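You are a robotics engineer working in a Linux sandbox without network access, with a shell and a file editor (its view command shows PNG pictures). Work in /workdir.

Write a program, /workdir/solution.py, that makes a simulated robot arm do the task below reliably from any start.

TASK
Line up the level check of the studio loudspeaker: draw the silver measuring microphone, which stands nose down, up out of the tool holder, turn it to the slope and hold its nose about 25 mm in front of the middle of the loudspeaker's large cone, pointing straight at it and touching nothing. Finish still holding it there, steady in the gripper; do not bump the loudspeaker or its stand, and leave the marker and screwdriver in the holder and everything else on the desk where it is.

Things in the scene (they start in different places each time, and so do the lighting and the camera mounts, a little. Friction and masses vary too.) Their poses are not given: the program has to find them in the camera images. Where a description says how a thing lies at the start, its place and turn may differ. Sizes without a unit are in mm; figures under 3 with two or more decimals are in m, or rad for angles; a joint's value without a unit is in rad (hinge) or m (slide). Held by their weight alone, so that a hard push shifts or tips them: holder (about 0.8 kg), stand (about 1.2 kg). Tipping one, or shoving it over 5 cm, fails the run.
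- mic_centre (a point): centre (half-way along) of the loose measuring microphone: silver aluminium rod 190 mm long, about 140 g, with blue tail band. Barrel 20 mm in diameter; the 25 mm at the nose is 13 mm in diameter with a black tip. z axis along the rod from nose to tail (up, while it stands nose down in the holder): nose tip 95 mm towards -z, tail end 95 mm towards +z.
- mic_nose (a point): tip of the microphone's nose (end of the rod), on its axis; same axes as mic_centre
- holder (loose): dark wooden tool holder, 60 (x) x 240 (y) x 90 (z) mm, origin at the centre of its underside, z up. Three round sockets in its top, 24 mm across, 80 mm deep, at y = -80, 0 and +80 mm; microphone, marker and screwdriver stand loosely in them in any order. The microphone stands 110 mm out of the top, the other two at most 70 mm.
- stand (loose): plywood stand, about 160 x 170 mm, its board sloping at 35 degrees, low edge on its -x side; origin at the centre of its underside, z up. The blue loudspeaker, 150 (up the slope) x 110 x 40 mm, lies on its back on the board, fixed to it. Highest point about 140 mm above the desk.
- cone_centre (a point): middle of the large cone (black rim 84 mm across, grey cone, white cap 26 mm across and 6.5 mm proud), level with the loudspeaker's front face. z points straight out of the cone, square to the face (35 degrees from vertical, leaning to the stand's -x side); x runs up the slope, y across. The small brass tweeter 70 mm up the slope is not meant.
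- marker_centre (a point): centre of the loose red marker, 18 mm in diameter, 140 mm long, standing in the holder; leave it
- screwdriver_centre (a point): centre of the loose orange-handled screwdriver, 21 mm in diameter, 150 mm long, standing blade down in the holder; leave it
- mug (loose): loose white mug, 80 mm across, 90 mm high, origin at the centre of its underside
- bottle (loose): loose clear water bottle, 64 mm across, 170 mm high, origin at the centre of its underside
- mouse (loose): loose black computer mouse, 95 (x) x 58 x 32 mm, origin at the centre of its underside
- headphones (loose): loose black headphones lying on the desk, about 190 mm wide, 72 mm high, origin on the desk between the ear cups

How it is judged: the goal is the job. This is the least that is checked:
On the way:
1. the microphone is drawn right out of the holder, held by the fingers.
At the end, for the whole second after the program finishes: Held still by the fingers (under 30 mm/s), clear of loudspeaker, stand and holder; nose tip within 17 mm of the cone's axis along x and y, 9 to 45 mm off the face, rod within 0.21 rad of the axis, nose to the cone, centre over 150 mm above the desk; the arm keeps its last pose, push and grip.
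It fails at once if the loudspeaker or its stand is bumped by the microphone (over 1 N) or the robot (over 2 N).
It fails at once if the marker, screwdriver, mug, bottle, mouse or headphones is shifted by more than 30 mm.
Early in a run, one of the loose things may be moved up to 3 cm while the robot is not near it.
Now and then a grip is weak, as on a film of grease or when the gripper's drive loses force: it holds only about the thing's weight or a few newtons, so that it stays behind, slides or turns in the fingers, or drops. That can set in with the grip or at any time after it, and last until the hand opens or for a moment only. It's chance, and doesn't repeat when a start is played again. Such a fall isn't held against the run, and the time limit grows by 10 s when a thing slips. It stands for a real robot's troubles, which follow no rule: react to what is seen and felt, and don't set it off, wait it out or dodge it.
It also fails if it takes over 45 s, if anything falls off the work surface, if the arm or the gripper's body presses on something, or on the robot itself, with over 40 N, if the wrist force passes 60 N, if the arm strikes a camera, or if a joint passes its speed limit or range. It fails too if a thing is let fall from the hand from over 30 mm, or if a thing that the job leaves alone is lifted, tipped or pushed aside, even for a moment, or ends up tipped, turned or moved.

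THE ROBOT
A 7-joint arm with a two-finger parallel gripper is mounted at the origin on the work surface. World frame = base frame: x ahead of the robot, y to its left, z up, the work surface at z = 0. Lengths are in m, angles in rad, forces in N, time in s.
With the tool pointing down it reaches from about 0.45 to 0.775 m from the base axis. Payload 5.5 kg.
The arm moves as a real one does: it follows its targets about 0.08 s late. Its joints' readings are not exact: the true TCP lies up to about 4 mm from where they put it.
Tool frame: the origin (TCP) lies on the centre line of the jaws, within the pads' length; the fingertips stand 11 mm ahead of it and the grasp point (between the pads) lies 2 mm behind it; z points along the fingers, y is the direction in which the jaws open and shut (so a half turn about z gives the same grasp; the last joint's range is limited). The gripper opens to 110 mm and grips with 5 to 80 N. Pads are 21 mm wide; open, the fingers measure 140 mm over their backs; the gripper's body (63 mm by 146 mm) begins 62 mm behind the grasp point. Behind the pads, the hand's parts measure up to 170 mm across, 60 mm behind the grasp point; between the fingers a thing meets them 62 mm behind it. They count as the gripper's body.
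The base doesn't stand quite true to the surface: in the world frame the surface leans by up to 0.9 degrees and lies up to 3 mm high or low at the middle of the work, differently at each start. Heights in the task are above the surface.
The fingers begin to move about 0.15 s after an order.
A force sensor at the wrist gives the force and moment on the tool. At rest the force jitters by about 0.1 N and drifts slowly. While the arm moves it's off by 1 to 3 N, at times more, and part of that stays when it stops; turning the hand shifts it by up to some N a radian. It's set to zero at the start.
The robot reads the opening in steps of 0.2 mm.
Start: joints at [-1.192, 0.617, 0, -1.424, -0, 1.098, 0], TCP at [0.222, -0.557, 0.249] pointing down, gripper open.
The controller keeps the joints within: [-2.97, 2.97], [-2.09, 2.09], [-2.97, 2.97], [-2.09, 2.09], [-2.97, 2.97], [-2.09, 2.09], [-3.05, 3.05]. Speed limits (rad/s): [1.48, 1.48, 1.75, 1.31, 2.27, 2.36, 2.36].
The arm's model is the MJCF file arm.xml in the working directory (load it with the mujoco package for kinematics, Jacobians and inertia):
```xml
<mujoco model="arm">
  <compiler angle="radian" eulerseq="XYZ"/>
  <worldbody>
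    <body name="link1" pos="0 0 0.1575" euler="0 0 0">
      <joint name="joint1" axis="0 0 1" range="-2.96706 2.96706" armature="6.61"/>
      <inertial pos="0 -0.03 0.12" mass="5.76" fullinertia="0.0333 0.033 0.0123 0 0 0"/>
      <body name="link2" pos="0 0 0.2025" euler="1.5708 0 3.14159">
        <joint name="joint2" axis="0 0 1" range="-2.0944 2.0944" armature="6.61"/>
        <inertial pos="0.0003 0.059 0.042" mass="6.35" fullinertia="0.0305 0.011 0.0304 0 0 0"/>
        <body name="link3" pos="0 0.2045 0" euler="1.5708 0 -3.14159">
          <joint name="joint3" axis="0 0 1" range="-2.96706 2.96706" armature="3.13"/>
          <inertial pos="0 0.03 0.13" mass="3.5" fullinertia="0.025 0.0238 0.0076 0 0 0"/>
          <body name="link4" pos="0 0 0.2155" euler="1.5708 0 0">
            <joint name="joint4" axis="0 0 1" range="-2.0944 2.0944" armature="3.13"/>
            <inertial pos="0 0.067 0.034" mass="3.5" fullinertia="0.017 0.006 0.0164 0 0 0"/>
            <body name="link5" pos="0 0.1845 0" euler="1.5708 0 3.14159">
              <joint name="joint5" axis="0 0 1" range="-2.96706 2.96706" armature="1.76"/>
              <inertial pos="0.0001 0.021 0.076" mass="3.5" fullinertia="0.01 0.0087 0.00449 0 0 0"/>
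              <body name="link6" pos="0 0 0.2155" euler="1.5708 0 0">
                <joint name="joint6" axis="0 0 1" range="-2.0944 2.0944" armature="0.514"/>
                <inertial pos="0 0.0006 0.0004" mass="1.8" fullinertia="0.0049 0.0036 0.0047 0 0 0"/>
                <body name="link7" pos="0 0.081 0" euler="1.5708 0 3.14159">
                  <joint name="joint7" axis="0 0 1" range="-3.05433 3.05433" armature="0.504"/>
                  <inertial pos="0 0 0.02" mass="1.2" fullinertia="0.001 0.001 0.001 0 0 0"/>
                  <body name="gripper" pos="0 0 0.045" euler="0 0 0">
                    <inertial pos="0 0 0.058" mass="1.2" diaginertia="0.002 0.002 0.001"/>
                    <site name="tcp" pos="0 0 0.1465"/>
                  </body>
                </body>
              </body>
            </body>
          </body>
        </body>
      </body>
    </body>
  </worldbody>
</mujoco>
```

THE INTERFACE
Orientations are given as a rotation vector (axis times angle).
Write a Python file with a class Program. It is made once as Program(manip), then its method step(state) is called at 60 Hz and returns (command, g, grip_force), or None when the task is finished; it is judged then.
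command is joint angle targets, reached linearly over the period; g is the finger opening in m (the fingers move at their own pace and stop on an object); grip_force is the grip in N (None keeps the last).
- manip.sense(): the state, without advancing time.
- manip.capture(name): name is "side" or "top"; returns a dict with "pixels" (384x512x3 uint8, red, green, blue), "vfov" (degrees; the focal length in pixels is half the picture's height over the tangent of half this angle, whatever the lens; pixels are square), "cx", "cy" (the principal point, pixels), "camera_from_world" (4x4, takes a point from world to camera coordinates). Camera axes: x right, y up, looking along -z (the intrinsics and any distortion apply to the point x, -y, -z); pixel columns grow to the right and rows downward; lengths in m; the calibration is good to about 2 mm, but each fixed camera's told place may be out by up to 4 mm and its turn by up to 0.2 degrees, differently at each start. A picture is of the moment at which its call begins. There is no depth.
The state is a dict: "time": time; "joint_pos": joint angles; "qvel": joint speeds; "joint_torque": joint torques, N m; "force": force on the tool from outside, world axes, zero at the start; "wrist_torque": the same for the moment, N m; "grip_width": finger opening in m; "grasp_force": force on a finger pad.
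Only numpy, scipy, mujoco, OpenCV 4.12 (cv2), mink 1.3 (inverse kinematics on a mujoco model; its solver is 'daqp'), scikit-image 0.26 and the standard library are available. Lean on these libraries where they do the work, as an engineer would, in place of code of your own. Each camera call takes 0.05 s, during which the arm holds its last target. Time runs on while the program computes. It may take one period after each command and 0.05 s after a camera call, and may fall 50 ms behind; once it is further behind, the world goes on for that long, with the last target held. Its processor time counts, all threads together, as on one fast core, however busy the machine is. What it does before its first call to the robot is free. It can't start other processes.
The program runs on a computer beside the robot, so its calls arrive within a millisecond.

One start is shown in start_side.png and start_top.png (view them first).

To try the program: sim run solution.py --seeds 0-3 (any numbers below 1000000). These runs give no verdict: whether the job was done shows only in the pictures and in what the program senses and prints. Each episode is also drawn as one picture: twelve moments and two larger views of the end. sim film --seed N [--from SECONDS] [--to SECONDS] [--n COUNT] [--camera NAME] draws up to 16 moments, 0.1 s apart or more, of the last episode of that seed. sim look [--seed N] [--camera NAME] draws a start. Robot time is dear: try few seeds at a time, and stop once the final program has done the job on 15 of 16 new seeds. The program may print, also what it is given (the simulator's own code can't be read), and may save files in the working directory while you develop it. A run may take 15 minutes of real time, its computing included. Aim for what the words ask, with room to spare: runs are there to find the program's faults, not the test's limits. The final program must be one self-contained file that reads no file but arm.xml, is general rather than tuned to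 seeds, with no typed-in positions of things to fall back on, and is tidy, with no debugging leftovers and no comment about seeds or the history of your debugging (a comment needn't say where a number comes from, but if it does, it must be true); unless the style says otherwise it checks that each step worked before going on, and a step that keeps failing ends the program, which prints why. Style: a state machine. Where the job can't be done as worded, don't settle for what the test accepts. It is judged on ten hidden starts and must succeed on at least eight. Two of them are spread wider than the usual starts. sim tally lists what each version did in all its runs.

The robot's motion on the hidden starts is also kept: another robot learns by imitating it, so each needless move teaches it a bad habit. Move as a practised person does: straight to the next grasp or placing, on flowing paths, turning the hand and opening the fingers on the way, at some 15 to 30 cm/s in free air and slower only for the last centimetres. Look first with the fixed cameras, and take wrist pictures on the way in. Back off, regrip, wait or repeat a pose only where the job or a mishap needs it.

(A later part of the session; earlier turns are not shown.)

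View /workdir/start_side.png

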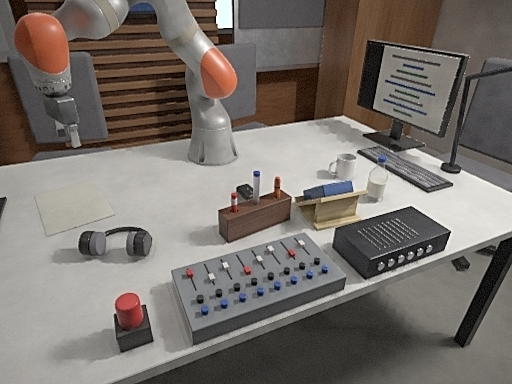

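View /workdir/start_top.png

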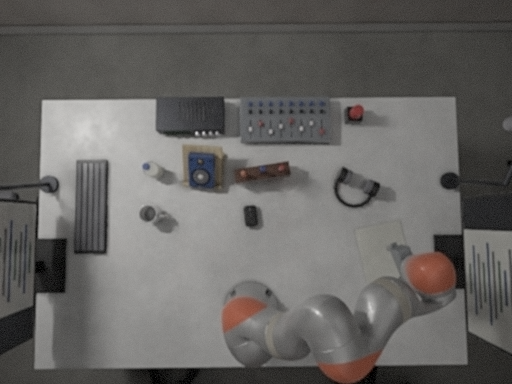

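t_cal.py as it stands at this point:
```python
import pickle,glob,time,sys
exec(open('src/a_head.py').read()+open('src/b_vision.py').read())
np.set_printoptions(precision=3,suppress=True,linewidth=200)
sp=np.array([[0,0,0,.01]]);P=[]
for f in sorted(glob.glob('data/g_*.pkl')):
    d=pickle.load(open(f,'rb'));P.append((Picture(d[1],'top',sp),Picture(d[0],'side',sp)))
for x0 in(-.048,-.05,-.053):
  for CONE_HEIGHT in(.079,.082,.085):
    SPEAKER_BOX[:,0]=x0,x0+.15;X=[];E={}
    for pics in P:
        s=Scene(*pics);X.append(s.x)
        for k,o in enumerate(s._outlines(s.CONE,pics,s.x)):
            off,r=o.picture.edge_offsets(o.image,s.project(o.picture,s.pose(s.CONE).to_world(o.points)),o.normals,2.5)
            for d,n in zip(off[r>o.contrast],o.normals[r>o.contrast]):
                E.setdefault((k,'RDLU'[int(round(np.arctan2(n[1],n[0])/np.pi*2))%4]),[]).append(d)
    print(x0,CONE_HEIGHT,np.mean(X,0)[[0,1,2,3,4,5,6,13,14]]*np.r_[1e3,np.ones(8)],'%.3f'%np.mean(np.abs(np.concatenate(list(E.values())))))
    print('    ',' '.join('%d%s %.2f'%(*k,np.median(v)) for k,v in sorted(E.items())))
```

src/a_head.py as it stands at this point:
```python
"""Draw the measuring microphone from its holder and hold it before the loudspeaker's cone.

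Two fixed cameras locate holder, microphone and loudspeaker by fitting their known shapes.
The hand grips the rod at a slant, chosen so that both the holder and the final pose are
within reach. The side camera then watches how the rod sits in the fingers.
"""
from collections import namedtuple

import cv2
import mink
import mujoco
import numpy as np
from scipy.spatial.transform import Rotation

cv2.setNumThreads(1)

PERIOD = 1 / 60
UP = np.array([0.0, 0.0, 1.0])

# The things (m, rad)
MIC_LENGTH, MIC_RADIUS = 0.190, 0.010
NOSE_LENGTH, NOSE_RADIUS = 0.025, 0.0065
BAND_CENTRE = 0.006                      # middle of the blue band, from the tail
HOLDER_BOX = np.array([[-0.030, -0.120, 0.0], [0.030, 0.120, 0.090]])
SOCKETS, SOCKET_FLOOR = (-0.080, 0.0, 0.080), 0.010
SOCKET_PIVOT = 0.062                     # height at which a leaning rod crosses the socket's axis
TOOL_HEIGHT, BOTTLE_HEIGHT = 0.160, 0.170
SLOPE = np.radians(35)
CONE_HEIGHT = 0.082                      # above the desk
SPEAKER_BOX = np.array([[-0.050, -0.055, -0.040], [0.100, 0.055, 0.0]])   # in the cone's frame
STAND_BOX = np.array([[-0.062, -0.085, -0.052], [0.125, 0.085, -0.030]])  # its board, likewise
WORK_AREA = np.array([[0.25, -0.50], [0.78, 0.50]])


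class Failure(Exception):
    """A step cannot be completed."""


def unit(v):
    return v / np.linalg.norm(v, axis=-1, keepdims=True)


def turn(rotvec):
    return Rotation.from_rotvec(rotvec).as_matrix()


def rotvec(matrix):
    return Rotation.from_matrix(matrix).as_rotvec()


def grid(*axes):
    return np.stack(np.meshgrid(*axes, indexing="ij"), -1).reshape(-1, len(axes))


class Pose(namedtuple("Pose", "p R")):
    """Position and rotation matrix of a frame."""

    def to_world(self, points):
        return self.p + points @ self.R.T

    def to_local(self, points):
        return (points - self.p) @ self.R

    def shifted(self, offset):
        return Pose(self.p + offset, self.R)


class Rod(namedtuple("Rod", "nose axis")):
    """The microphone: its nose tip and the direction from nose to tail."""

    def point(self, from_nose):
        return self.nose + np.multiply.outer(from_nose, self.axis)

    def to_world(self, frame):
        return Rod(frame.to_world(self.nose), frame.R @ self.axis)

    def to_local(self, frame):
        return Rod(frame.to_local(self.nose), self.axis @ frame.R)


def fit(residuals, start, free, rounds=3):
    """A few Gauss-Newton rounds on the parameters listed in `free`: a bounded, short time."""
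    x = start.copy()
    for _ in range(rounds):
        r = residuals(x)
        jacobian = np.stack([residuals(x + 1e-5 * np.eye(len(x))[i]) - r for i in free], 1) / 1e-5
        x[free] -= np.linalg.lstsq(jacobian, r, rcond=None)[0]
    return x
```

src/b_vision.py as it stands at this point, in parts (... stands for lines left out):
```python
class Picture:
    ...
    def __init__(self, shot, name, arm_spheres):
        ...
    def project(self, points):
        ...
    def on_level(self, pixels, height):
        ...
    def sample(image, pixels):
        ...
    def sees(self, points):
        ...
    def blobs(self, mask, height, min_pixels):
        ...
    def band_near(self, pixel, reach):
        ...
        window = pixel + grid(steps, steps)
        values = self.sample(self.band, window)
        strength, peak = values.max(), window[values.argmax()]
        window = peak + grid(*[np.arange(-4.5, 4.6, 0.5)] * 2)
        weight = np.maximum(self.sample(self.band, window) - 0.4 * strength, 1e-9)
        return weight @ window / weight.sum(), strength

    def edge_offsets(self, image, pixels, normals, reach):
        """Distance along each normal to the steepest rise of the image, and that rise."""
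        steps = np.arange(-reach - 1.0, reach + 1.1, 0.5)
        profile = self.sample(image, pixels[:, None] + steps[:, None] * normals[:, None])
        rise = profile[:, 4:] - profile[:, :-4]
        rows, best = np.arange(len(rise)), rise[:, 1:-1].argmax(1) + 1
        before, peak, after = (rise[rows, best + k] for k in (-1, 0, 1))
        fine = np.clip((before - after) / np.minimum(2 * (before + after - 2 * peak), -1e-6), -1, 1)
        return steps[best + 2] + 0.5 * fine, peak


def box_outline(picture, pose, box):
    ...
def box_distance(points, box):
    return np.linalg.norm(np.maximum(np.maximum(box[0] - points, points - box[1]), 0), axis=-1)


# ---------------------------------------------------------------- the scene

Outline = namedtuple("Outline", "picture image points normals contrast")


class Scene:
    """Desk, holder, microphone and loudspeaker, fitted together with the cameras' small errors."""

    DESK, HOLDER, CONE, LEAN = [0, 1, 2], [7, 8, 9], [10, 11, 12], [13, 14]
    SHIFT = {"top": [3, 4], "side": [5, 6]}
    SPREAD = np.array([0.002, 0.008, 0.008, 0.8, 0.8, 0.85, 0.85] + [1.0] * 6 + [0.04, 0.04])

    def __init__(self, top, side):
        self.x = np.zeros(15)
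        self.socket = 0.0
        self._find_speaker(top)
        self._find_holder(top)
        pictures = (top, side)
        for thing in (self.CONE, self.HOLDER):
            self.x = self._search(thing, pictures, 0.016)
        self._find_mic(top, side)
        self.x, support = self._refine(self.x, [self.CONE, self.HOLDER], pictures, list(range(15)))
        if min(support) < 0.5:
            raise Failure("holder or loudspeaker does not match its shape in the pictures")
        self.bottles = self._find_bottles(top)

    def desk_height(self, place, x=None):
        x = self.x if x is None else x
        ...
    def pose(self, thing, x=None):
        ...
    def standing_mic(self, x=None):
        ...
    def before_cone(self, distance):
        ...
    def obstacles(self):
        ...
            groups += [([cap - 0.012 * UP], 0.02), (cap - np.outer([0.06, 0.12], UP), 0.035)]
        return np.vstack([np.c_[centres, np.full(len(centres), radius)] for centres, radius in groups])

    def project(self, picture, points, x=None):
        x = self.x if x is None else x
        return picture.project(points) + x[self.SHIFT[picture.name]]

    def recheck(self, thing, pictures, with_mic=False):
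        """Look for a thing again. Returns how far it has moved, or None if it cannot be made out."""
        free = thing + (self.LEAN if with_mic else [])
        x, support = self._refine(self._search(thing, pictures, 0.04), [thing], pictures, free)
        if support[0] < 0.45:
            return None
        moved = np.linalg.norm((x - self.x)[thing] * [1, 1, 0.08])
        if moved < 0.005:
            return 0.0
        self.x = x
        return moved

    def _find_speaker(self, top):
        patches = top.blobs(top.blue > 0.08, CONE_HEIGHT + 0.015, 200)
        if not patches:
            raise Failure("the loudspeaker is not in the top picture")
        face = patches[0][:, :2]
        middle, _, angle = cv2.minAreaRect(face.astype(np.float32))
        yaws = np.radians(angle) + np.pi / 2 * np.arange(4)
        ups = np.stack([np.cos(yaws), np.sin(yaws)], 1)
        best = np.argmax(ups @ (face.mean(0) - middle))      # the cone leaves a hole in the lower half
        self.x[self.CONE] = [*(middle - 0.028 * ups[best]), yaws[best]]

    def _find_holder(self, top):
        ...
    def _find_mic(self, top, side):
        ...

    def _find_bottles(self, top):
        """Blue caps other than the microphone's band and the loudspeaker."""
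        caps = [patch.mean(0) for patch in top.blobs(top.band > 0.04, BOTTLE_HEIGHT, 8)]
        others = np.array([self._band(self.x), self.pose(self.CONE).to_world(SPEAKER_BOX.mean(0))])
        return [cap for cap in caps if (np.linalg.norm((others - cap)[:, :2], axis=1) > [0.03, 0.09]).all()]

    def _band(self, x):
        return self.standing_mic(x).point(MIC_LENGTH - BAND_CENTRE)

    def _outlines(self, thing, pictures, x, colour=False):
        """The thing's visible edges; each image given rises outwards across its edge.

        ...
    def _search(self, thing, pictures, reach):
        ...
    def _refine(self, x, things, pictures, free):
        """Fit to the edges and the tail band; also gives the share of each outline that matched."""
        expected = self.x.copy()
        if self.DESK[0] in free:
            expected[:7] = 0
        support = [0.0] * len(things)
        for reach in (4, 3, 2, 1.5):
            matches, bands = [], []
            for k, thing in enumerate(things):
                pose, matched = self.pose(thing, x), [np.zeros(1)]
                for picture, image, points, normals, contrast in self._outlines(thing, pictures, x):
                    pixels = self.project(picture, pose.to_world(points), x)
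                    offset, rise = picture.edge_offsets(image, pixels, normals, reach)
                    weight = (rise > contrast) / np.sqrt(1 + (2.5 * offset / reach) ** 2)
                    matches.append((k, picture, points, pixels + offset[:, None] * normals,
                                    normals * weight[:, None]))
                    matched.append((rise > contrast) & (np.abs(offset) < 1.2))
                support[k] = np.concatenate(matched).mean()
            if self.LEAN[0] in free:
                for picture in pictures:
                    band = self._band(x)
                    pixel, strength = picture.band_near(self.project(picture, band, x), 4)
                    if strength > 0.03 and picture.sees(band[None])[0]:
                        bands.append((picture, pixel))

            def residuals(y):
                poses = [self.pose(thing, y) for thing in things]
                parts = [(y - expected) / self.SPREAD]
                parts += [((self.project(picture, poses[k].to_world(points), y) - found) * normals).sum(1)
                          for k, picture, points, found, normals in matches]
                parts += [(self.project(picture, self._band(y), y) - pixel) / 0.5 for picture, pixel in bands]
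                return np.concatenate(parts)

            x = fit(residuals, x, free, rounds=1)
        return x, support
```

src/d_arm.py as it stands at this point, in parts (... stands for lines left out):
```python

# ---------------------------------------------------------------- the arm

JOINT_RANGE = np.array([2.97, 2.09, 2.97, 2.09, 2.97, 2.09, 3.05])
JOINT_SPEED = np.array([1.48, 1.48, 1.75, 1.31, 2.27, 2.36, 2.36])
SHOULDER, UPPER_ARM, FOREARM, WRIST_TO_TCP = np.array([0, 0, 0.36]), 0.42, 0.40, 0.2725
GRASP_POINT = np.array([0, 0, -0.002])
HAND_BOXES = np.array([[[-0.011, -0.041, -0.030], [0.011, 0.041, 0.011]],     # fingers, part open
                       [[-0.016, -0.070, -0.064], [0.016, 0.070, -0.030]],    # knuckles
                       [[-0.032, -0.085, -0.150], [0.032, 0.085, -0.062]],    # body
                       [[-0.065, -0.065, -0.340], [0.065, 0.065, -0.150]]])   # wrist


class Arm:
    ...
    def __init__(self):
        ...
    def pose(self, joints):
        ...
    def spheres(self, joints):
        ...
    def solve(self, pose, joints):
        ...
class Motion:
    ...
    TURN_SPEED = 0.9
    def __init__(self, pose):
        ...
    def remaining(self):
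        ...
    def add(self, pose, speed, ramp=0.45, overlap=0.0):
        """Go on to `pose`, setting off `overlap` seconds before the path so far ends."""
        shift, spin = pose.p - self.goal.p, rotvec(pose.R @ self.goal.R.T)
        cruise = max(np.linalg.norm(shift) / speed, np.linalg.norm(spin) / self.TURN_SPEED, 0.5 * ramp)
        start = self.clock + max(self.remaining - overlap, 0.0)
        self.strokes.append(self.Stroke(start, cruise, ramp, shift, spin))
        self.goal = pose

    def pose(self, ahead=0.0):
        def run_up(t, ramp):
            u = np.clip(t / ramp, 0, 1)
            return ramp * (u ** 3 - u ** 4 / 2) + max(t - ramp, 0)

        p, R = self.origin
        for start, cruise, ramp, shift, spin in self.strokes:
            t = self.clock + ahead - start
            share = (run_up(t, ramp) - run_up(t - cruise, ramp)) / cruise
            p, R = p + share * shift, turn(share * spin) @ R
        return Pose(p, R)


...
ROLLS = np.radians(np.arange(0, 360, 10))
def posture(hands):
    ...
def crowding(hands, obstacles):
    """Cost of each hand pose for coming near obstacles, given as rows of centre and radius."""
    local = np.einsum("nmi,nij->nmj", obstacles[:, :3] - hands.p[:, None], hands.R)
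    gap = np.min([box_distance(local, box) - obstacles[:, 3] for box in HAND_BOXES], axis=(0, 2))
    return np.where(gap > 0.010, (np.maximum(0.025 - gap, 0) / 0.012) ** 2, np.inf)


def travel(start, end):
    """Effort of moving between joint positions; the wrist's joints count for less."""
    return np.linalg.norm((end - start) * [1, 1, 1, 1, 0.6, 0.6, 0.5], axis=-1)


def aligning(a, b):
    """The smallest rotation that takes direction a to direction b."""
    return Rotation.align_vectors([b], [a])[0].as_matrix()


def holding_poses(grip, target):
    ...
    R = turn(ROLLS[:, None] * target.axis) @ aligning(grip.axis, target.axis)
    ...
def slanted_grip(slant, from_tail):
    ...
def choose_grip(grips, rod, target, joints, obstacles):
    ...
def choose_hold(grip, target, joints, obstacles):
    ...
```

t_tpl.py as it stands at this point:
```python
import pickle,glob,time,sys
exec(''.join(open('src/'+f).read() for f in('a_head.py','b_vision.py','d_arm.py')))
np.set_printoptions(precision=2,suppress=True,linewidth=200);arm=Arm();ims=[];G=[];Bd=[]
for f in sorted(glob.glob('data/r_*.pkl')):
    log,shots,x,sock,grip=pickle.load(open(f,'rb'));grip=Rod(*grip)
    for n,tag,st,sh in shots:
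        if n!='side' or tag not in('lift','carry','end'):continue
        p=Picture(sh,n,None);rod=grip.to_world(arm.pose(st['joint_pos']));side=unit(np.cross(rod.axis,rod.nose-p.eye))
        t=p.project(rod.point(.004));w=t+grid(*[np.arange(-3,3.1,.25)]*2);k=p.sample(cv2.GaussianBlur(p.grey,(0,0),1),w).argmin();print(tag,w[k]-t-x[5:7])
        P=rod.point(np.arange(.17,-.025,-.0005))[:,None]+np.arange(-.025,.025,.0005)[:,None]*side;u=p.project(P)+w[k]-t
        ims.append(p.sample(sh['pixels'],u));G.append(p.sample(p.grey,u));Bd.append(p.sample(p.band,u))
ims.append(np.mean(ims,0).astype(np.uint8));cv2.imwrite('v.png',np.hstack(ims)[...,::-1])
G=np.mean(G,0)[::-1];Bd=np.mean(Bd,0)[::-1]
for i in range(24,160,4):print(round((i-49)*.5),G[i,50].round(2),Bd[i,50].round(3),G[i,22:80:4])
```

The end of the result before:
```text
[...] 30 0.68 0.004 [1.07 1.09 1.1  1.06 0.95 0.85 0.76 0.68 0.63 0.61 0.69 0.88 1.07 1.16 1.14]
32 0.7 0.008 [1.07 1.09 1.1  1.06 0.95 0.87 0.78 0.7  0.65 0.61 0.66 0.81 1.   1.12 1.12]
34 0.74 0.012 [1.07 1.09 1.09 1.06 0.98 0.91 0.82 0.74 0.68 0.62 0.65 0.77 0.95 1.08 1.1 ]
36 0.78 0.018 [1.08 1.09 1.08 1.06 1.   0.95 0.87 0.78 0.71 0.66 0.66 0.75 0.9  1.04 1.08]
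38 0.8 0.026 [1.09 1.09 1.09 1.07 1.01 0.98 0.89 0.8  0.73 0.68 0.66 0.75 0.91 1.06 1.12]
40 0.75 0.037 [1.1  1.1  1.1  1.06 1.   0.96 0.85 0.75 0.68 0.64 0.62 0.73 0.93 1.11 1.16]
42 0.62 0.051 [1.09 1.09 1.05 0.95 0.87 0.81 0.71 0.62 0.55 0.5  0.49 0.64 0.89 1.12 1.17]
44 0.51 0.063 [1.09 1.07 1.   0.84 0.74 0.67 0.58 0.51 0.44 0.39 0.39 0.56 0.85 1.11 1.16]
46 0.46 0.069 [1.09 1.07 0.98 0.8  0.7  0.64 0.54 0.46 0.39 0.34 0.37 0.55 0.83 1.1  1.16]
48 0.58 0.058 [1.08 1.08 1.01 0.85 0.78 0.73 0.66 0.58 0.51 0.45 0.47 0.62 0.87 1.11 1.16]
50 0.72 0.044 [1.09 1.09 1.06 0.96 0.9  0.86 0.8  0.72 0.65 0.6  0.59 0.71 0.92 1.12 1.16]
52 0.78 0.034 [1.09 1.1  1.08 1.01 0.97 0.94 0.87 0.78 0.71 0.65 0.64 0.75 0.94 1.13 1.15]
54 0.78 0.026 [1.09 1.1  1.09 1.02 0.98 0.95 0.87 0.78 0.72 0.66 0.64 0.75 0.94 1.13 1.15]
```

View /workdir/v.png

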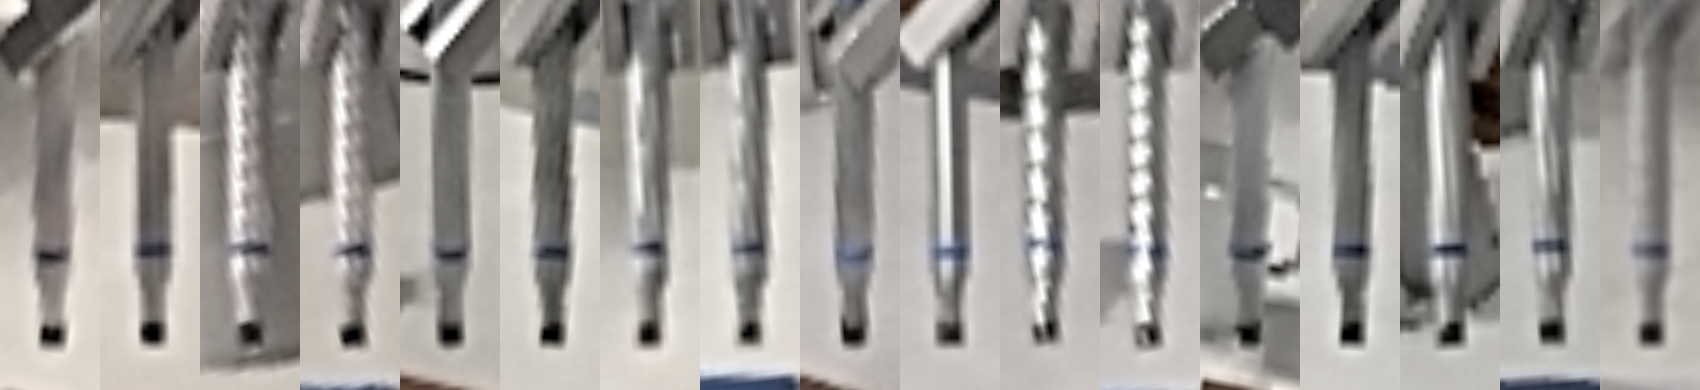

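```bash
cd /workdir; python - <<'E'
s=open('src/a_head.py').read()
s=s.replace("""NOSE_LENGTH, NOSE_RADIUS = 0.025, 0.0065
BAND_CENTRE = 0.006                      # middle of the blue band, from the tail
""","""TIP, RING, BAND = 0.0055, 0.047, 0.184   # black tip, thin blue ring, blue tail band: from the nose
""")
s=s.replace('''        return self.nose + np.multiply.outer(from_nose, self.axis)
''','''        return self.nose + np.multiply.outer(from_nose, self.axis)

    def shifted(self, offset):
        return Rod(self.nose + offset, self.axis)
''')
s=s.replace('''
    def to_world(self, frame):
        return Rod(frame.to_world(self.nose), frame.R @ self.axis)

    def to_local(self, frame):
        return Rod(frame.to_local(self.nose), self.axis @ frame.R)
''','''
    def to_world(self, frame):
        return Rod(frame.to_world(self.nose), self.axis @ frame.R.T)
''')
s=s.replace('''
    def to_local(self, points):
        return (points - self.p) @ self.R
''','')
a=s.index("def fit(")
s=s[:a]+'''def jacobian(function, x, free):
    value, step = function(x), 1e-5
    return np.stack([function(x + step * np.eye(len(x))[i]) - value for i in free], 1) / step

'''
open('src/a_head.py','w').write(s)

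s=open('src/b_vision.py').read()
s=s.replace("MIC_LENGTH - BAND_CENTRE","BAND")
s=s.replace("            x = fit(residuals, x, free, rounds=1)\n","""            x = x.copy()
            x[free] -= np.linalg.lstsq(jacobian(residuals, x, free), residuals(x), rcond=None)[0]
""")
s=s.replace('''        self.bottles = self._find_bottles(top)
''','''        self.bottles = self._find_bottles(top)
        self.clutter = self._find_clutter(top)
        self.side_views = {thing: self._locate(thing, [side]) for thing in (self.CONE, self.HOLDER)}
''')
s=s.replace('''DESK, HOLDER, CONE, LEAN = [0, 1, 2], [7, 8, 9], [10, 11, 12], [13, 14]
    SHIFT = {"top": [3, 4], "side": [5, 6]}
''','''# Parameters: desk (height, two slopes), picture shifts, two things (x, y, yaw), the rod's lean
    SHIFT = {"top": slice(3, 5), "side": slice(5, 7)}
    HOLDER, CONE, LEAN = range(7, 10), range(10, 13), range(13, 15)
''')
s=s.replace("pictures, list(range(15)))","pictures, range(15))")
s=s.replace("""        expected = self.x.copy()
        if self.DESK[0] in free:
            expected[:7] = 0
        support = [0.0] * len(things)
""","""        expected, support = self.x, [0.0] * len(things)
""")
a=s.index("    def recheck(");b=s.index("    def _find_speaker")
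s=s[:a]+'''    def follow(self, thing, side):
        """Whether the side picture shows that the thing has moved; if so, move it along."""
        (before, support_before), (now, support) = self.side_views[thing], self._locate(thing, [side])
        change = (now - before)[thing]
        if support < 0.6 * support_before or np.linalg.norm(change * [1, 1, 0.05]) < 0.005:
            return False
        self.x[thing] += change
        self.side_views[thing] = now, support
        return True

    def refit(self, thing, top, side):
        """Measure a thing afresh with both cameras; False if it cannot be made out."""
        x, support = self._locate(thing, [top, side], self.LEAN if thing is self.HOLDER else ())
        if support > 0.45:
            self.x = x
            self.side_views[thing] = self._locate(thing, [side])
        return support > 0.45

    def socket_filled(self, side):
        """An empty socket's mouth is black; with the microphone in it, it is not."""
        mouth = self.pose(self.HOLDER).to_world(np.array([0, self.socket, HOLDER_BOX[1, 2]]))
        pixels = self.project(side, mouth) + grid([-0.7, 0, 0.7], [-1, -0.5, 0])
        band = side.band_near(self.project(side, self._band(self.x)), 4)[1]
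        return band > 0.05 or side.sample(side.grey, pixels).min() > 0.27

    def _locate(self, thing, pictures, also_free=()):
        x, support = self._refine(self._search(thing, pictures, 0.04), [thing], pictures, [*thing, *also_free])
        return x, support[0]

'''+s[b:]
s=s.replace('''    def _band(self, x):''','''    def _find_clutter(self, top):
        """Rows of centre and radius over whatever else stands out from the desk."""
        places = grid(*[np.arange(low, high, 0.02) for low, high in WORK_AREA.T], [0.02])
        bare = cv2.medianBlur(np.clip(128 * top.grey, 0, 255).astype(np.uint8), 61) / 128
        taken = top.sample((top.grey < 0.62 * bare).astype(np.float32), top.project(places)) > 0.5
        taken &= top.sees(places) & (box_distance(self._in_frame(self.HOLDER, places), HOLDER_BOX) > 0.02)
        taken &= np.linalg.norm((places - self.pose(self.CONE).p)[:, :2], axis=1) > 0.13
        centres = np.vstack([places[taken], places[taken] + 0.035 * UP])
        return np.c_[centres, np.full(len(centres), 0.012)]

    def _in_frame(self, thing, points):
        pose = self.pose(thing)
        return (points - pose.p) @ pose.R

    def _band(self, x):''')
s=s.replace("+ [0.04, 0.04])","+ [0.03, 0.03])")
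s=s.replace('''    def edge_offsets(''','''    def dark_near(self, pixel):
        """Centre of the small dark spot at a pixel."""
        around = grid(*[np.arange(-3, 3.1, 0.5)] * 2)
        around = around[np.linalg.norm(around, axis=1) <= 3]
        for _ in range(2):
            values = self.sample(self.grey, pixel + around)
            weight = np.maximum(values.min() + 0.25 - values, 0)
            pixel = pixel + weight @ around / weight.sum()
        return pixel

    def edge_offsets(''')
open('src/b_vision.py','w').write(s)

s=open('src/d_arm.py').read()
s=s.replace("GRASP_POINT = np.array([0, 0, -0.002])\n","")
s=s.replace('''    def pose(self, ahead=0.0):''','''    def halt(self, ramp=0.2):
        """Drop the rest of the path and coast to a stop."""
        now, soon = self.pose(), self.pose(0.001)
        shift, spin = (soon.p - now.p) * ramp / 0.001, rotvec(soon.R @ now.R.T) * ramp / 0.001
        self.origin = Pose(now.p - shift / 2, turn(-spin / 2) @ now.R)
        self.goal = Pose(now.p + shift / 2, turn(spin / 2) @ now.R)
        self.strokes = [self.Stroke(self.clock - ramp, ramp, ramp, shift, spin)]

    def nudge(self, shift):
        self.origin, self.goal = self.origin.shifted(shift), self.goal.shifted(shift)

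    def pose(self, ahead=0.0):''')
s=s.replace('''        shift, spin = pose.p - self.goal.p,''','''        if self.remaining == 0:
            self.origin, self.strokes = self.goal, []
        shift, spin = pose.p - self.goal.p,''')
a=s.index("def aligning(")
s=s[:a]+'''def blindness(hands, eye):
    """Cost for showing the camera the pads edge-on, which hides a turn of the rod between them."""
    facing = np.abs((unit(eye - hands.p) * hands.R[..., 1]).sum(1))
    return 3 * np.maximum(0.45 - facing, 0)


def holding_poses(grip, target, rolls):
    """Hand poses that put a gripped rod on the target rod; at roll 0 the jaws lie level."""
    def frame(axis, jaws):
        return np.c_[np.cross(jaws, axis), jaws, axis]

    level = unit(np.cross(UP if abs(target.axis[2]) < 0.95 else [1.0, 0, 0], target.axis))
    R = turn(rolls[:, None] * target.axis) @ frame(target.axis, level) @ frame(grip.axis, [0, 1.0, 0]).T
    return Pose(target.nose - R @ grip.nose, R)


def choose_grip(seats, rod, rolls, target, joints, obstacles, eye):
    """The seat in the fingers and the hand pose that take `rod` to `target` with the least effort."""
    best, least = None, np.inf
    for seat in seats:
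        grip = seated_rod(*seat)
        picks, ends = holding_poses(grip, rod, rolls), holding_poses(grip, target, ROLLS)
        (pick_joints, pick_cost), (end_joints, end_cost) = posture(picks), posture(ends)
        pick_cost += crowding(picks, obstacles) + 0.5 * travel(joints, pick_joints)
        end_cost += crowding(ends, obstacles) + blindness(ends, eye)
        cost = pick_cost + (travel(pick_joints[:, None], end_joints) + end_cost).min(1)
        k = cost.argmin()
        if cost[k] < least:
            best, least = (seat, Pose(picks.p[k], picks.R[k])), cost[k]
    if best is None:
        raise Failure("no grip has room at the microphone and also reaches the cone")
    return best


def choose_hold(grip, target, joints, obstacles, eye):
    """The nearest comfortable hand pose that puts the gripped rod on `target`, or None."""
    hands = holding_poses(grip, target, ROLLS)
    end_joints, cost = posture(hands)
    cost += crowding(hands, obstacles) + blindness(hands, eye) + travel(joints, end_joints)
    k = cost.argmin()
    return Pose(hands.p[k], hands.R[k]) if np.isfinite(cost[k]) else None


def adjusted(hand, grip, target):
    """The least change of a hand pose that puts the gripped rod on `target`."""
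    R = Rotation.align_vectors([target.axis], [hand.R @ grip.axis])[0].as_matrix() @ hand.R
    return Pose(target.nose - R @ grip.nose, R)

'''
s=s.replace('''    local = np.einsum("nmi,nij->nmj", obstacles[:, :3] - hands.p[:, None], hands.R)
''','''    obstacles = obstacles[np.argsort(np.linalg.norm(obstacles[:, :3] - hands.p.mean(0), axis=1))[:120]]
    local = (obstacles[:, :3] - hands.p[:, None]) @ hands.R
''')
open('src/d_arm.py','w').write(s)
E
cat > src/c_mic.py <<'E'

# ---------------------------------------------------------------- the microphone out of its socket

GRASP_POINT = np.array([0, 0, -0.002])


def seated_rod(slant, from_tail, across):
    """The rod in the tool frame: its angle to the fingers and where it passes the grasp point."""
    sine, cosine = np.sin(slant), np.cos(slant)
    axis, normal = np.stack([sine, 0 * sine, -cosine], -1), np.stack([cosine, 0 * sine, sine], -1)
    reach = np.asarray(MIC_LENGTH - from_tail)[..., None]
    return Rod(GRASP_POINT + np.asarray(across)[..., None] * normal - reach * axis, axis)


def likeness(picture, scene, rods):
    """How much the picture looks like each of many rods: scores of 0 to 1 for tip, ring and barrel."""
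    sideways = unit(np.cross(rods.axis, rods.nose - picture.eye))

    def values(image, along, aside=0.0):
        return picture.sample(image, scene.project(picture, rods.point(along) + aside * sideways))

    grey, black = picture.grey, values(picture.grey, TIP)
    around = np.array([values(grey, TIP, 0.012), values(grey, TIP, -0.012),
                       values(grey, TIP - 0.011), values(grey, TIP + 0.011)])
    tip = np.clip((around - black) / (0.3 + black), 0, 1)
    blue = values(picture.band, RING + np.array([0, -0.016, 0.016]))
    ring = np.clip((blue[0] - blue[1:].max(0)) / 0.04, 0, 1)
    along = np.linspace(0.06, 0.13, 4)
    barrel = [np.abs(values(grey, along, side * 0.014) - values(grey, along, side * 0.006)) for side in (-1, 1)]
    return (tip.mean(0) + tip.min(0)) / 2, ring, np.clip(np.array(barrel) / 0.2, 0, 1).mean((0, 1))


class HeldMic:
    """Kalman filter for the rod's seat in the fingers and the offset from arm to camera coordinates."""

    SLIP_SPREAD = np.array([0.3, 0.015, 0.002, 0, 0, 0])
    DRIFT = np.array([0.004, 0.0003, 0.0003, 0.0012, 0.0012, 0.0012])

    def __init__(self, seat, offset):
        self.x = np.array([*seat, *offset])
        self.covariance = np.diag([0.02, 0.003, 0.003, 0.002, 0.002, 0.002]) ** 2

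    @property
    def grip(self):
        return seated_rod(*self.x[:3])

    @property
    def from_tail(self):
        return self.x[1]

    @property
    def offset(self):
        return self.x[3:]

    def rod(self, hand, x=None):
        x = self.x if x is None else x
        return seated_rod(*x[:3]).to_world(hand).shifted(x[3:])

    def observe(self, picture, scene, hand):
        """Update from a picture. Returns "steady", "slipped" or "unseen"."""
        guess, marks, pixels, noise = self._find(picture, scene, hand)
        if not len(marks):
            return "unseen"

        def predict(x):
            return scene.project(picture, self.rod(hand, x).point(marks)).ravel()

        def update(covariance, x):
            for _ in range(3):
                H = jacobian(predict, x, range(6))
                surprise = pixels - predict(x) - H @ (self.x - x)
                weight = np.linalg.inv(H @ covariance @ H.T + np.diag(noise ** 2))
                gain = covariance @ H.T @ weight
                x = self.x + gain @ surprise
            return x, covariance - gain @ H @ covariance, surprise @ weight @ surprise

        prior = self.covariance + np.diag(self.DRIFT ** 2)
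        x, covariance, misfit = update(prior, self.x)
        slipped = misfit > 18
        if slipped:
            x, covariance, _ = update(prior + np.diag(self.SLIP_SPREAD ** 2), guess)
        self.x, self.covariance = x, covariance
        return "slipped" if slipped else "steady"

    def _find(self, picture, scene, hand):
        """Search every way the rod can lie between the pads, then measure its tip and ring."""
        slant, from_tail, across = self.x[:3]
        changes = grid(np.arange(-1.0, 1.01, 0.02), np.arange(-0.012, from_tail + 0.03, 0.003), [-0.004, 0, 0.004])
        rods = seated_rod(slant + changes[:, 0], changes[:, 1], across + 0 * changes[:, 0]).to_world(hand)
        sideways = unit(np.cross(rods.axis, rods.nose - picture.eye))
        rods = rods.shifted(self.offset + changes[:, 2:] * sideways)
        tip, ring, barrel = likeness(picture, scene, rods)
        moved = np.linalg.norm(rods.nose - self.rod(hand).nose, axis=1)
        k = np.argmax(1.5 * tip + ring + barrel + 0.5 * np.exp(-(moved / 0.012) ** 2) - moved)
        guess = np.array([slant + changes[k, 0], changes[k, 1], *self.x[2:]])
        rod, found = Rod(rods.nose[k], rods.axis[k]), []
        if 1.5 * tip[k] + ring[k] + barrel[k] > 1.3:
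            if tip[k] > 0.5:
                found.append((TIP, *picture.dark_near(scene.project(picture, rod.point(TIP))), 0.5))
            if ring[k] > 0.5:
                found.append((RING, *picture.band_near(scene.project(picture, rod.point(RING)), 1.5)[0], 1.0))
        found = np.reshape(found, (-1, 4))
        return guess, found[:, 0], found[:, 1:3].ravel(), np.repeat(found[:, 3], 2)


def find_fallen_mic(top, side, scene):
    """The microphone lying on the desk, sought around every blue spot, or None."""
    spots = [patch.mean(0) for picture in (top, side)
             for patch in picture.blobs(picture.band > 0.035, MIC_RADIUS, 3) if len(patch) < 120]

    def best_of(poses):
        axes = np.c_[np.cos(poses[:, 2]), np.sin(poses[:, 2]), 0 * poses[:, 2]]
        bands = np.c_[poses[:, :2], scene.desk_height(poses) + MIC_RADIUS]
        rods, score = Rod(bands - BAND * axes, axes), 0
        for picture in (top, side):
            blue = picture.sample(picture.band, scene.project(picture, bands))
            score = score + sum(likeness(picture, scene, rods)) + np.clip(blue / 0.15, 0, 1)
        k = score.argmax()
        return score[k], poses[k], Rod(rods.nose[k], axes[k])

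    near, fine = [-0.006, 0, 0.006], np.arange(-0.006, 0.0061, 0.0015)
    coarse = grid(near, near, np.radians(np.arange(0, 360, 2)))
    candidates = [best_of(coarse + [*spot[:2], 0]) for spot in spots]
    if not candidates:
        return None
    pose = max(candidates, key=lambda candidate: candidate[0])[1]
    score, _, rod = best_of(pose + grid(fine, fine, np.radians(np.arange(-4, 4.1, 0.5))))
    return rod if score > 3.0 else None

E
cat > src/e_prog.py <<'E'

# ---------------------------------------------------------------- the job

STANDOFF, HOVER = 0.025, 0.115           # nose from the cone's face: at the end, before the last stroke
CARRY_HEIGHT = 0.195                     # of the nose: above the other tools, the bottle and the stand
ABOVE_PICK = 0.085
OPENING, LIGHT_GRIP, FIRM_GRIP = 0.050, 6.0, 50.0
FAST, SLOW = 0.27, 0.12
STANDING_SEATS = [(slant, 0.035, 0.0) for slant in np.radians(np.arange(-67.5, 68, 7.5))]
LYING_SEATS = [(side * slant, from_tail, -side * depth) for side in (-1, 1) for from_tail in (0.06, 0.085, 0.11)
               for slant, depth in zip(np.radians([55, 70, 90, 110]), (-0.0095, -0.0085, -0.006, -0.0085))]
MAX_TRIES = {"survey": 3, "approach": 5, "seek": 12, "look": 3, "align": 6, "insert": 5, "correct": 6}


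class Program:
    """A state machine: each state is a method, run once a period until it enters another.

    survey -> approach -> descend -> close -> centre -> lift -> carry -> present -> done
    A slipping rod:  check_grip -> carry, or put_back -> insert -> release -> seek -> approach
    A lost rod:      release -> seek -> approach
    """

    def __init__(self, manip):
        self.manip, self.arm = manip, Arm()
        self.sensed = manip.sense()
        self.joints = self.sensed["joint_pos"].copy()
        self.home = self.arm.pose(self.joints)
        self.motion = Motion(self.home)
        self.opening, self.grip_force = self.sensed["grip_width"], LIGHT_GRIP
        self.tries = dict.fromkeys(MAX_TRIES, 0)
        self.scene = self.top = self.side = self.held = self.fallen = None
        self.seat = self.pick = self.pick_joints = self.look_at = None
        self.standing, self.cone_measured = True, True
        self.slips = self.weak_periods = self.still_periods = 0
        self.enter(self.survey)

    def step(self, state):
        self.sensed = state
        self.still_periods = self.still_periods + 1 if self.motion.remaining == 0 else 0
        try:
            self.state()
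            if self.state is None:
                return None
            self.advance()
        except Failure as reason:
            print(f"Stopped at {state['time']:.1f} s: {reason}")
            return None
        return self.joints, self.opening, self.grip_force

    # -- helpers

    def enter(self, state):
        self.state, self.entered = state, self.sensed["time"]
        self.force_before = self.sensed["force"].copy()

    @property
    def elapsed(self):
        return self.sensed["time"] - self.entered

    @property
    def push(self):
        """Change of the outside force since the state began."""
        return self.sensed["force"] - self.force_before

    @property
    def settled(self):
        return self.motion.remaining == 0 and self.still_periods >= 8

    @property
    def hand(self):
        return self.arm.pose(self.sensed["joint_pos"])

    def count(self, step, reason):
        self.tries[step] += 1
        if self.tries[step] > MAX_TRIES[step]:
            raise Failure(reason)

    def report(self, text):
        print(f"{self.sensed['time']:.1f} s: {text}")

    def advance(self):
        """Move one period along the path, or less if a joint would be too fast."""
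        pose = self.motion.pose(PERIOD)
        joints = self.arm.solve(pose, self.joints)
        if np.linalg.norm(self.arm.pose(joints).p - pose.p) > 0.03:
            raise Failure("the path leaves the arm's reach")
        share = 1 / max(1.0, np.max(np.abs(joints - self.joints) / (0.75 * JOINT_SPEED * PERIOD)))
        self.joints = self.joints + share * (joints - self.joints)
        self.motion.clock += share * PERIOD

    def look(self, name):
        self.sensed = self.manip.sense()
        picture = Picture(self.manip.capture(name), name, self.arm.spheres(self.sensed["joint_pos"]))
        setattr(self, name, picture)
        return picture

    def look_at_cone(self):
        """Follow the stand in the latest side picture; once moved, measure it from above when in view."""
        if self.scene.follow(Scene.CONE, self.side):
            self.report("the stand has moved")
            self.cone_measured = False
        if not self.cone_measured:
            self.top.arm_spheres = self.arm.spheres(self.sensed["joint_pos"])
            face = self.scene.pose(Scene.CONE).to_world(grid([-0.03, 0.03, 0.09], [-0.05, 0, 0.05], [0]))
            if self.top.sees(face).mean() > 0.6:
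                self.cone_measured = self.scene.refit(Scene.CONE, self.look("top"), self.side)

    def look_at_mic(self):
        return self.held.observe(self.look("side"), self.scene, self.hand)

    def aim(self, distance):
        """The rod before the cone, in the arm's coordinates."""
        return self.scene.before_cone(distance).shifted(-self.held.offset)

    def socket(self, nose_height):
        """The rod on its socket's axis, in the arm's coordinates."""
        holder = self.scene.pose(Scene.HOLDER)
        nose = holder.to_world(np.array([0, self.scene.socket, nose_height]))
        return Rod(nose - self.held.offset, holder.R[:, 2])

    def rise_to(self, height):
        goal = self.motion.goal
        if goal.p[2] < height - 0.01:
            self.motion.add(goal.shifted((height - goal.p[2]) * UP), 0.22, overlap=0.2)

    def grip_failed(self):
        """React to empty fingers or a fading grip force."""
        self.weak_periods = self.weak_periods + 1 if self.sensed["grasp_force"] < 0.4 * FIRM_GRIP else 0
        if self.mic_lost():
            return True
        if self.weak_periods < 4:
            return False
        self.report("the grip force has faded")
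        self.motion.halt()
        self.enter(self.check_grip)
        return True

    def mic_lost(self):
        lost = self.sensed["grip_width"] < 0.010
        if lost:
            self.report("the microphone has left the fingers")
            self.motion.halt()
            self.start_release()
        return lost

    # -- taking the microphone

    def survey(self):
        try:
            self.scene = Scene(self.look("top"), self.look("side"))
        except Failure as reason:
            self.count("survey", reason)
            return
        self.start_approach()

    def start_approach(self):
        self.count("approach", "the microphone could not be gripped and kept")
        obstacles = self.scene.obstacles()
        if self.standing:
            seats, rod, rolls = STANDING_SEATS, self.scene.standing_mic(), ROLLS
        else:
            seats, rod, rolls = LYING_SEATS, self.fallen, np.array([0, np.pi])
            obstacles = np.vstack([obstacles, self.scene.clutter])
        self.seat, self.pick = choose_grip(seats, rod, rolls, self.scene.before_cone(STANDOFF),
                                           self.joints, obstacles, self.side.eye)
        above = self.pick.shifted(max(ABOVE_PICK, 0.24 - self.pick.p[2]) * UP)
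        self.opening, self.grip_force = OPENING, LIGHT_GRIP
        self.motion.add(above, FAST, ramp=0.55, overlap=0.2)
        self.look_at = self.motion.clock + self.motion.remaining - 0.17
        if self.standing:
            self.motion.add(self.pick, 0.14, overlap=0.4)
        else:
            self.motion.add(self.pick.shifted(0.015 * UP), 0.2, overlap=0.4)
            self.motion.add(self.pick, 0.03, ramp=0.3, overlap=0.3)
        self.enter(self.approach)

    def approach(self):
        if self.motion.clock < self.look_at:
            return
        if self.standing and self.scene.follow(Scene.HOLDER, self.look("side")):
            self.report("the holder has moved")
            self.motion.halt()
            self.start_release()
        else:
            self.enter(self.descend)

    def descend(self):
        if np.linalg.norm(self.push) > 10:
            self.motion.halt(0.06)
            if self.standing or self.hand.p[2] > self.pick.p[2] + 0.008:
                self.report("the hand met something on the way down")
                self.start_release()
                return
            self.pick = self.hand.shifted(0.002 * UP)          # the fingertips have found the desk
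            self.motion.add(self.pick, 0.03, ramp=0.15)
            self.enter(self.close)
            return
        if self.motion.remaining < 0.15:
            self.opening = 0.036
        if self.motion.remaining == 0:
            self.look("side")
            self.look_at_cone()
            self.enter(self.close)

    def close(self):
        self.opening = max(self.opening - 0.08 * PERIOD, 0.0)
        if self.sensed["grip_width"] > 0.033:
            self.force_before = self.sensed["force"].copy()
        if abs(self.sensed["grip_width"] - 2 * MIC_RADIUS) < 0.003 and self.opening < 0.004:
            self.opening, self.state, self.entered = 0.0, self.centre, self.sensed["time"]
        elif self.elapsed > 1.2:
            self.report("the fingers did not close on the barrel")
            self.start_release()

    def centre(self):
        """Yield along the jaws until the rod no longer leans on its socket, then grip firmly."""
        jaws = self.pick.R[:, 1]
        load = self.push @ jaws
        if self.standing and abs(load) > 0.6 and self.elapsed < 0.4:
            self.motion.nudge(np.clip(0.01 * load, -0.015, 0.015) * PERIOD * jaws)
            return
        self.grip_force = FIRM_GRIP
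        self.held = HeldMic(self.seat, self.pick.p - self.motion.goal.p)
        self.pick_joints, self.slips, self.weak_periods = self.joints, 0, 0
        self.rise_to(CARRY_HEIGHT + MIC_LENGTH - self.held.from_tail)
        self.look_at = self.motion.clock + self.motion.remaining - 0.2
        self.reachable = self.plan_carry()
        self.enter(self.lift)

    def plan_carry(self):
        hold = choose_hold(self.held.grip, self.aim(STANDOFF), self.joints, self.scene.obstacles(), self.side.eye)
        if hold is not None:
            self.motion.add(adjusted(hold, self.held.grip, self.aim(HOVER)), FAST, ramp=0.55, overlap=0.42)
        return hold is not None

    def lift(self):
        if self.grip_failed() or self.motion.clock < self.look_at:
            return
        if self.look_at_mic() == "slipped" or not self.reachable:
            self.report("the microphone needs a new grip")
            self.motion.halt()
            self.slips += 2 if self.standing else 1
            self.enter(self.check_grip)
        else:
            self.start_carry()

    # -- bringing it to the cone

    def start_carry(self):
        self.look_at = self.motion.clock + self.motion.remaining - 0.17
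        self.motion.add(adjusted(self.motion.goal, self.held.grip, self.aim(0.055)), SLOW, ramp=0.55, overlap=0.45)
        self.enter(self.carry)

    def carry(self):
        if self.grip_failed() or self.motion.clock < self.look_at or not self.mic_steady():
            return
        self.look_at_cone()
        final = adjusted(self.motion.goal, self.held.grip, self.aim(STANDOFF))
        self.motion.add(final, 0.06, ramp=0.45, overlap=0.5)
        self.enter(self.present)

    def mic_steady(self):
        self.sighting = self.look_at_mic()
        if self.sighting == "slipped":
            self.report("the microphone has shifted in the fingers")
            self.slips += 1
            self.motion.halt()
            self.enter(self.check_grip)
        return self.sighting != "slipped"

    def present(self):
        if self.grip_failed() or not self.settled or not self.mic_steady():
            return
        if self.sighting == "unseen":
            self.count("look", "the microphone is before the cone by the arm's reckoning, but cannot be seen")
            return
        rod = self.held.rod(self.hand)
        self.look_at_cone()
        target = self.scene.before_cone(STANDOFF)
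        miss, tilt = np.linalg.norm(rod.nose - target.nose), np.linalg.norm(rod.axis - target.axis)
        if miss < 0.005 and tilt < 0.06:
            self.report(f"holding the nose {1000 * miss:.1f} mm and {tilt:.3f} rad from the aim")
            self.state = None
        else:
            self.count("correct", "the nose does not settle before the cone")
            self.motion.add(adjusted(self.motion.goal, self.held.grip, self.aim(STANDOFF)), 0.06, ramp=0.3)

    # -- mishaps

    def check_grip(self):
        """At rest after a slip: go on with the rod as it now sits if the grip holds, else regrip."""
        if self.mic_lost() or not self.settled:
            return
        nose = self.held.rod(self.hand).nose
        if self.standing and np.linalg.norm((nose - self.socket(0).nose)[:2]) < 0.01 and nose[2] < 0.06:
            self.start_insert()
            return
        self.slips += self.look_at_mic() == "slipped"
        self.back_off()
        holds = self.sensed["grasp_force"] > 0.6 * FIRM_GRIP and self.held.from_tail > 0.008
        if holds and self.slips < 3 - 1 * self.standing and self.plan_carry():
            self.start_carry()
        else:
            self.start_put_back()

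    def back_off(self):
        """Take the nose clear of whatever is below it."""
        rod, hover = self.held.rod(self.motion.goal), self.scene.before_cone(HOVER)
        if np.linalg.norm(rod.nose - hover.nose) < 0.15:
            short = max((hover.nose - rod.nose) @ hover.axis, 0.0)
            if short > 0.02:
                self.motion.add(self.motion.goal.shifted(short * hover.axis), 0.2)
        else:
            self.rise_to(CARRY_HEIGHT + MIC_LENGTH - self.held.from_tail)

    def start_put_back(self):
        self.report("putting the microphone back to grip it afresh")
        hand = choose_hold(self.held.grip, self.socket(0.02), self.pick_joints, self.scene.obstacles(), self.side.eye)
        if hand is None:
            raise Failure("the microphone slips, and cannot be put back as it now sits")
        self.motion.add(adjusted(hand, self.held.grip, self.socket(CARRY_HEIGHT)), FAST, ramp=0.55, overlap=0.3)
        self.motion.add(adjusted(hand, self.held.grip, self.socket(0.125)), SLOW, overlap=0.25)
        self.tries["align"] = self.tries["insert"] = 0
        self.enter(self.put_back)

    def put_back(self):
        if self.mic_lost() or not self.settled:
            return
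        self.look_at_mic()
        rod, target = self.held.grip.to_world(self.hand), self.socket(0.125)
        if np.linalg.norm((rod.nose - target.nose)[:2]) < 0.003 and np.linalg.norm(rod.axis - target.axis) < 0.06:
            self.start_insert()
        else:
            self.count("align", "the microphone will not line up with its socket")
            self.motion.add(adjusted(self.motion.goal, self.held.grip, target), SLOW, ramp=0.3)

    def start_insert(self):
        self.motion.add(adjusted(self.motion.goal, self.held.grip, self.socket(SOCKET_FLOOR + 0.006)), 0.07, ramp=0.3)
        self.enter(self.insert)

    def insert(self):
        if self.mic_lost():
            return
        blocked = self.push[2] > 6
        if blocked:
            self.motion.halt(0.05)
        if self.settled or blocked and self.held.rod(self.hand).nose[2] < 0.04:
            self.standing = True
            self.start_release()
        elif blocked:
            self.count("insert", "the microphone will not go back into its socket")
            self.motion.add(adjusted(self.motion.goal, self.held.grip, self.socket(0.125)), SLOW, ramp=0.2)
            self.held.x[3:] += 0.003 * (-1) ** self.tries["insert"] * self.tries["insert"] * self.hand.R[:, 1]
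            self.enter(self.put_back)

    def start_release(self):
        self.opening, self.grip_force = OPENING, LIGHT_GRIP
        self.enter(self.release)

    def release(self):
        if self.sensed["grip_width"] > 0.8 * OPENING:
            self.rise_to(0.28)
            self.fallen = None
            self.enter(self.seek)
        elif self.elapsed > 1.5:
            raise Failure("the fingers do not open")

    def seek(self):
        """Find the microphone again: in its socket, or at rest on the desk."""
        if not self.settled:
            return
        self.count("seek", "the microphone is neither in its socket nor lying free on the desk")
        top, side = self.look("top"), self.look("side")
        self.scene.refit(Scene.HOLDER, top, side)
        self.standing = self.scene.socket_filled(side)
        before, self.fallen = self.fallen, None if self.standing else find_fallen_mic(top, side, self.scene)
        ends = np.array([0, MIC_LENGTH])
        if self.standing or before and self.fallen and np.abs(self.fallen.point(ends) - before.point(ends)).max() < 0.004:
            self.start_approach()
        elif self.fallen is None and np.linalg.norm(self.motion.goal.p - self.home.p) > 0.1:
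            self.motion.add(self.home, FAST, ramp=0.55)
        else:
            self.still_periods = -15
E
cat > src/dev.py <<'E'


import pickle,time,os
_P=Program
class Program(_P):
    def __init__(s,m):
        s.log=[];s.shots=[];s.ev=[];s.cpu=[];_P.__init__(s,m)
    def enter(s,st):
        s.ev.append('%s@%.2f'%(st.__name__,s.sensed['time']));_P.enter(s,st)
    def look(s,n):
        cap=s.manip.capture;keep={}
        class M:
            sense=s.manip.sense
            def capture(_,n): keep['s']=cap(n);return keep['s']
        m=s.manip;s.manip=M();s.manip.sense=m.sense;p=_P.look(s,n);s.manip=m
        s.shots.append(dict(name=n,tag=s.state.__name__,st=s.sensed,shot=keep['s']));return p
    def hook(s,st,out): return out
    def step(s,st):
        n=len(s.shots);hx=None if s.held is None else (s.held.x.copy(),s.held.covariance.copy());t=time.process_time()
        out=_P.step(s,st);s.cpu.append(time.process_time()-t)
        for d in s.shots[n:]: d.update(x=s.scene and s.scene.x.copy(),socket=s.scene and s.scene.socket,before=hx,held=None if s.held is None else s.held.x.copy(),fallen=s.fallen and tuple(s.fallen))
        if out is None or st['time']>43 and not hasattr(s,'saved'):
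            s.saved=1;name='data/%s_%d.pkl'%(TAG,time.time_ns());pickle.dump((s.log,s.shots),open(name,'wb'))
            print(' '.join(s.ev));print(name,'cpu max %.0f med %.1f'%(max(s.cpu)*1e3,np.median(s.cpu)*1e3),'seat',np.round(s.seat,3) if s.seat else '','held',s.held and np.round(s.held.x*[1,1e3,1e3,1e3,1e3,1e3],2),'measured',s.cone_measured)
        if out is None: return None
        s.log.append((s.state.__name__,st,out[0],out[1]));return s.hook(st,out)
E
cat > build.sh <<'E'
cat src/a_head.py src/b_vision.py src/c_mic.py src/d_arm.py src/e_prog.py > solution.py
(cat solution.py src/dev.py; echo "TAG='${1:-s}'"; [ -n "$2" ] && cat $2) > dev.py
true
E
sh build.sh
cat > t_held.py <<'E'
import pickle,glob,time
from solution import *
np.set_printoptions(precision=2,suppress=True,linewidth=200);arm=Arm()
for f in sorted(glob.glob('data/r_*.pkl')):
    log,shots,x,sock,grip=pickle.load(open(f,'rb'));grip=Rod(*grip)
    pics=[(tag,Picture(sh,n,arm.spheres(st['joint_pos'])),arm.pose(st['joint_pos'])) for n,tag,st,sh in shots]
    t=time.process_time();sc=Scene(pics[0][1],pics[1][1]);print('scene %.0f ms'%((time.process_time()-t)*1e3),len(sc.clutter))
    sl=np.arcsin(grip.axis[0]);hm=HeldMic((sl,.035,0),[0,0,0])
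    for tag,p,h in pics[2:]:
        if p.name=='top':
            x0=sc.x.copy();print('  refit',sc.refit(sc.CONE,p,last),(sc.x-x0)[sc.CONE]*[1e3,1e3,57],p.sees(sc.pose(sc.CONE).to_world(grid([-0.03, 0.03, 0.09], [-0.05, 0, 0.05], [0]))).mean());continue
        last=p;print(tag,sc.follow(sc.CONE,p),sc.follow(sc.HOLDER,p),'filled',sc.socket_filled(p),end=' ')
        if tag in('lift','carry','end'):
            t=time.process_time();r=hm.observe(p,sc,h);t=time.process_time()-t
            print(r,'%.0fms'%(t*1e3),(hm.x-[sl,.035,0,0,0,0])*[57,1e3,1e3,1e3,1e3,1e3],end=' ')
            for ds,dt in((.3,0),(0,.02),(-.12,.008)):
                h2=HeldMic((sl+ds,.035+dt,0),hm.offset);print(h2.observe(p,sc,h),'%.1f'%(1e3*np.linalg.norm(h2.rod(h).nose-hm.rod(h).nose)),end=' ')
        print()
E
python t_held.py
```

```text
scene 35 ms 72
approach True False filled True 
approach True False filled True 
close False False filled True 
close False False filled True 
  refit True [ 12.59   2.4  -12.35] 1.0
lift True False filled False steady 9ms [-0.09  0.07  0.32  0.1   0.19  0.04] slipped 0.2 slipped 0.5 steady 3.5 
carry True False filled False steady 9ms [-0.11  0.38  0.34  0.08  0.68  0.52] slipped 0.5 slipped 0.8 steady 7.0 
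carry False False filled False steady 10ms [-0.06  0.9   0.2  -0.09  0.11  1.33] slipped 2.5 slipped 1.1 steady 14.0 
end False False filled False steady 9ms [-0.07  0.78  0.06  0.16  0.67  1.27] slipped 0.4 slipped 2.5 steady 15.0 
  refit False [0. 0. 0.] 0.7777777777777778
scene 35 ms 100
approach True False filled True 
approach False False filled True 
close False False filled True 
close False False filled True 
  refit True [ 0.65 -1.3  -0.14] 1.0
lift False False filled False steady 9ms [-0.11 -0.58  0.83  0.32  0.39 -0.34] slipped 0.3 slipped 0.2 steady 5.2 
carry False False filled False steady 10ms [-0.17  0.38  1.08  0.57  0.69  0.53] slipped 1.0 slipped 1.1 steady 6.3 
carry False False filled False steady 10ms [0.1  0.32 0.3  1.31 2.21 1.41] steady 40.7 slipped 3.7 steady 18.4 
end False False filled False steady 9ms [0.12 0.34 0.19 1.26 2.53 1.8 ] steady 38.5 slipped 1.3 steady 16.7 
  refit True [-0.4   0.83  1.72] 0.3333333333333333
scene 35 ms 92
approach False False filled True 
approach False False filled True 
close True False filled True 
close False False filled True 
  refit True [-0.39 -0.34  0.32] 1.0
lift False False filled True steady 10ms [-0.29  0.74  1.11 -0.09  0.82  0.44] slipped 0.4 slipped 0.7 steady 4.3 
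carry False False filled False steady 10ms [-0.24  1.24  1.11 -0.84  0.01  1.06] slipped 1.4 slipped 1.4 steady 3.2 
carry False False filled False steady 10ms [-0.15  1.59  0.91 -0.89  0.48  2.41] steady 38.9 steady 4.3 steady 15.4 
end False False filled False steady 10ms [-0.16  1.58  0.91 -0.87  0.43  2.35] steady 43.3 slipped 1.3 steady 16.0 
  refit True [ 1.06 -0.08 -0.73] 0.5555555555555556
scene 35 ms 112
approach True False filled True 
approach False False filled True 
close False False filled True 
close False False filled True 
  refit True [ 2.45  3.13 -1.93] 1.0
lift False False filled False steady 10ms [-0.03 -1.51  0.39  0.69  0.1  -0.91] slipped 0.4 slipped 0.4 slipped 0.4 
carry False False filled False steady 10ms [-0.08 -0.98  0.45  0.63  1.22 -0.37] slipped 1.2 slipped 1.3 steady 6.1 
carry False False filled False steady 10ms [ 0.01 -0.54  0.32  0.5   0.82  0.55] slipped 1.9 slipped 1.2 steady 11.2 
end False False filled False steady 10ms [ 0.03 -0.58  0.26  0.61  1.44  0.53] slipped 0.4 slipped 0.9 steady 12.3 
  refit True [-0.09  0.63 -0.69] 0.7777777777777778
```

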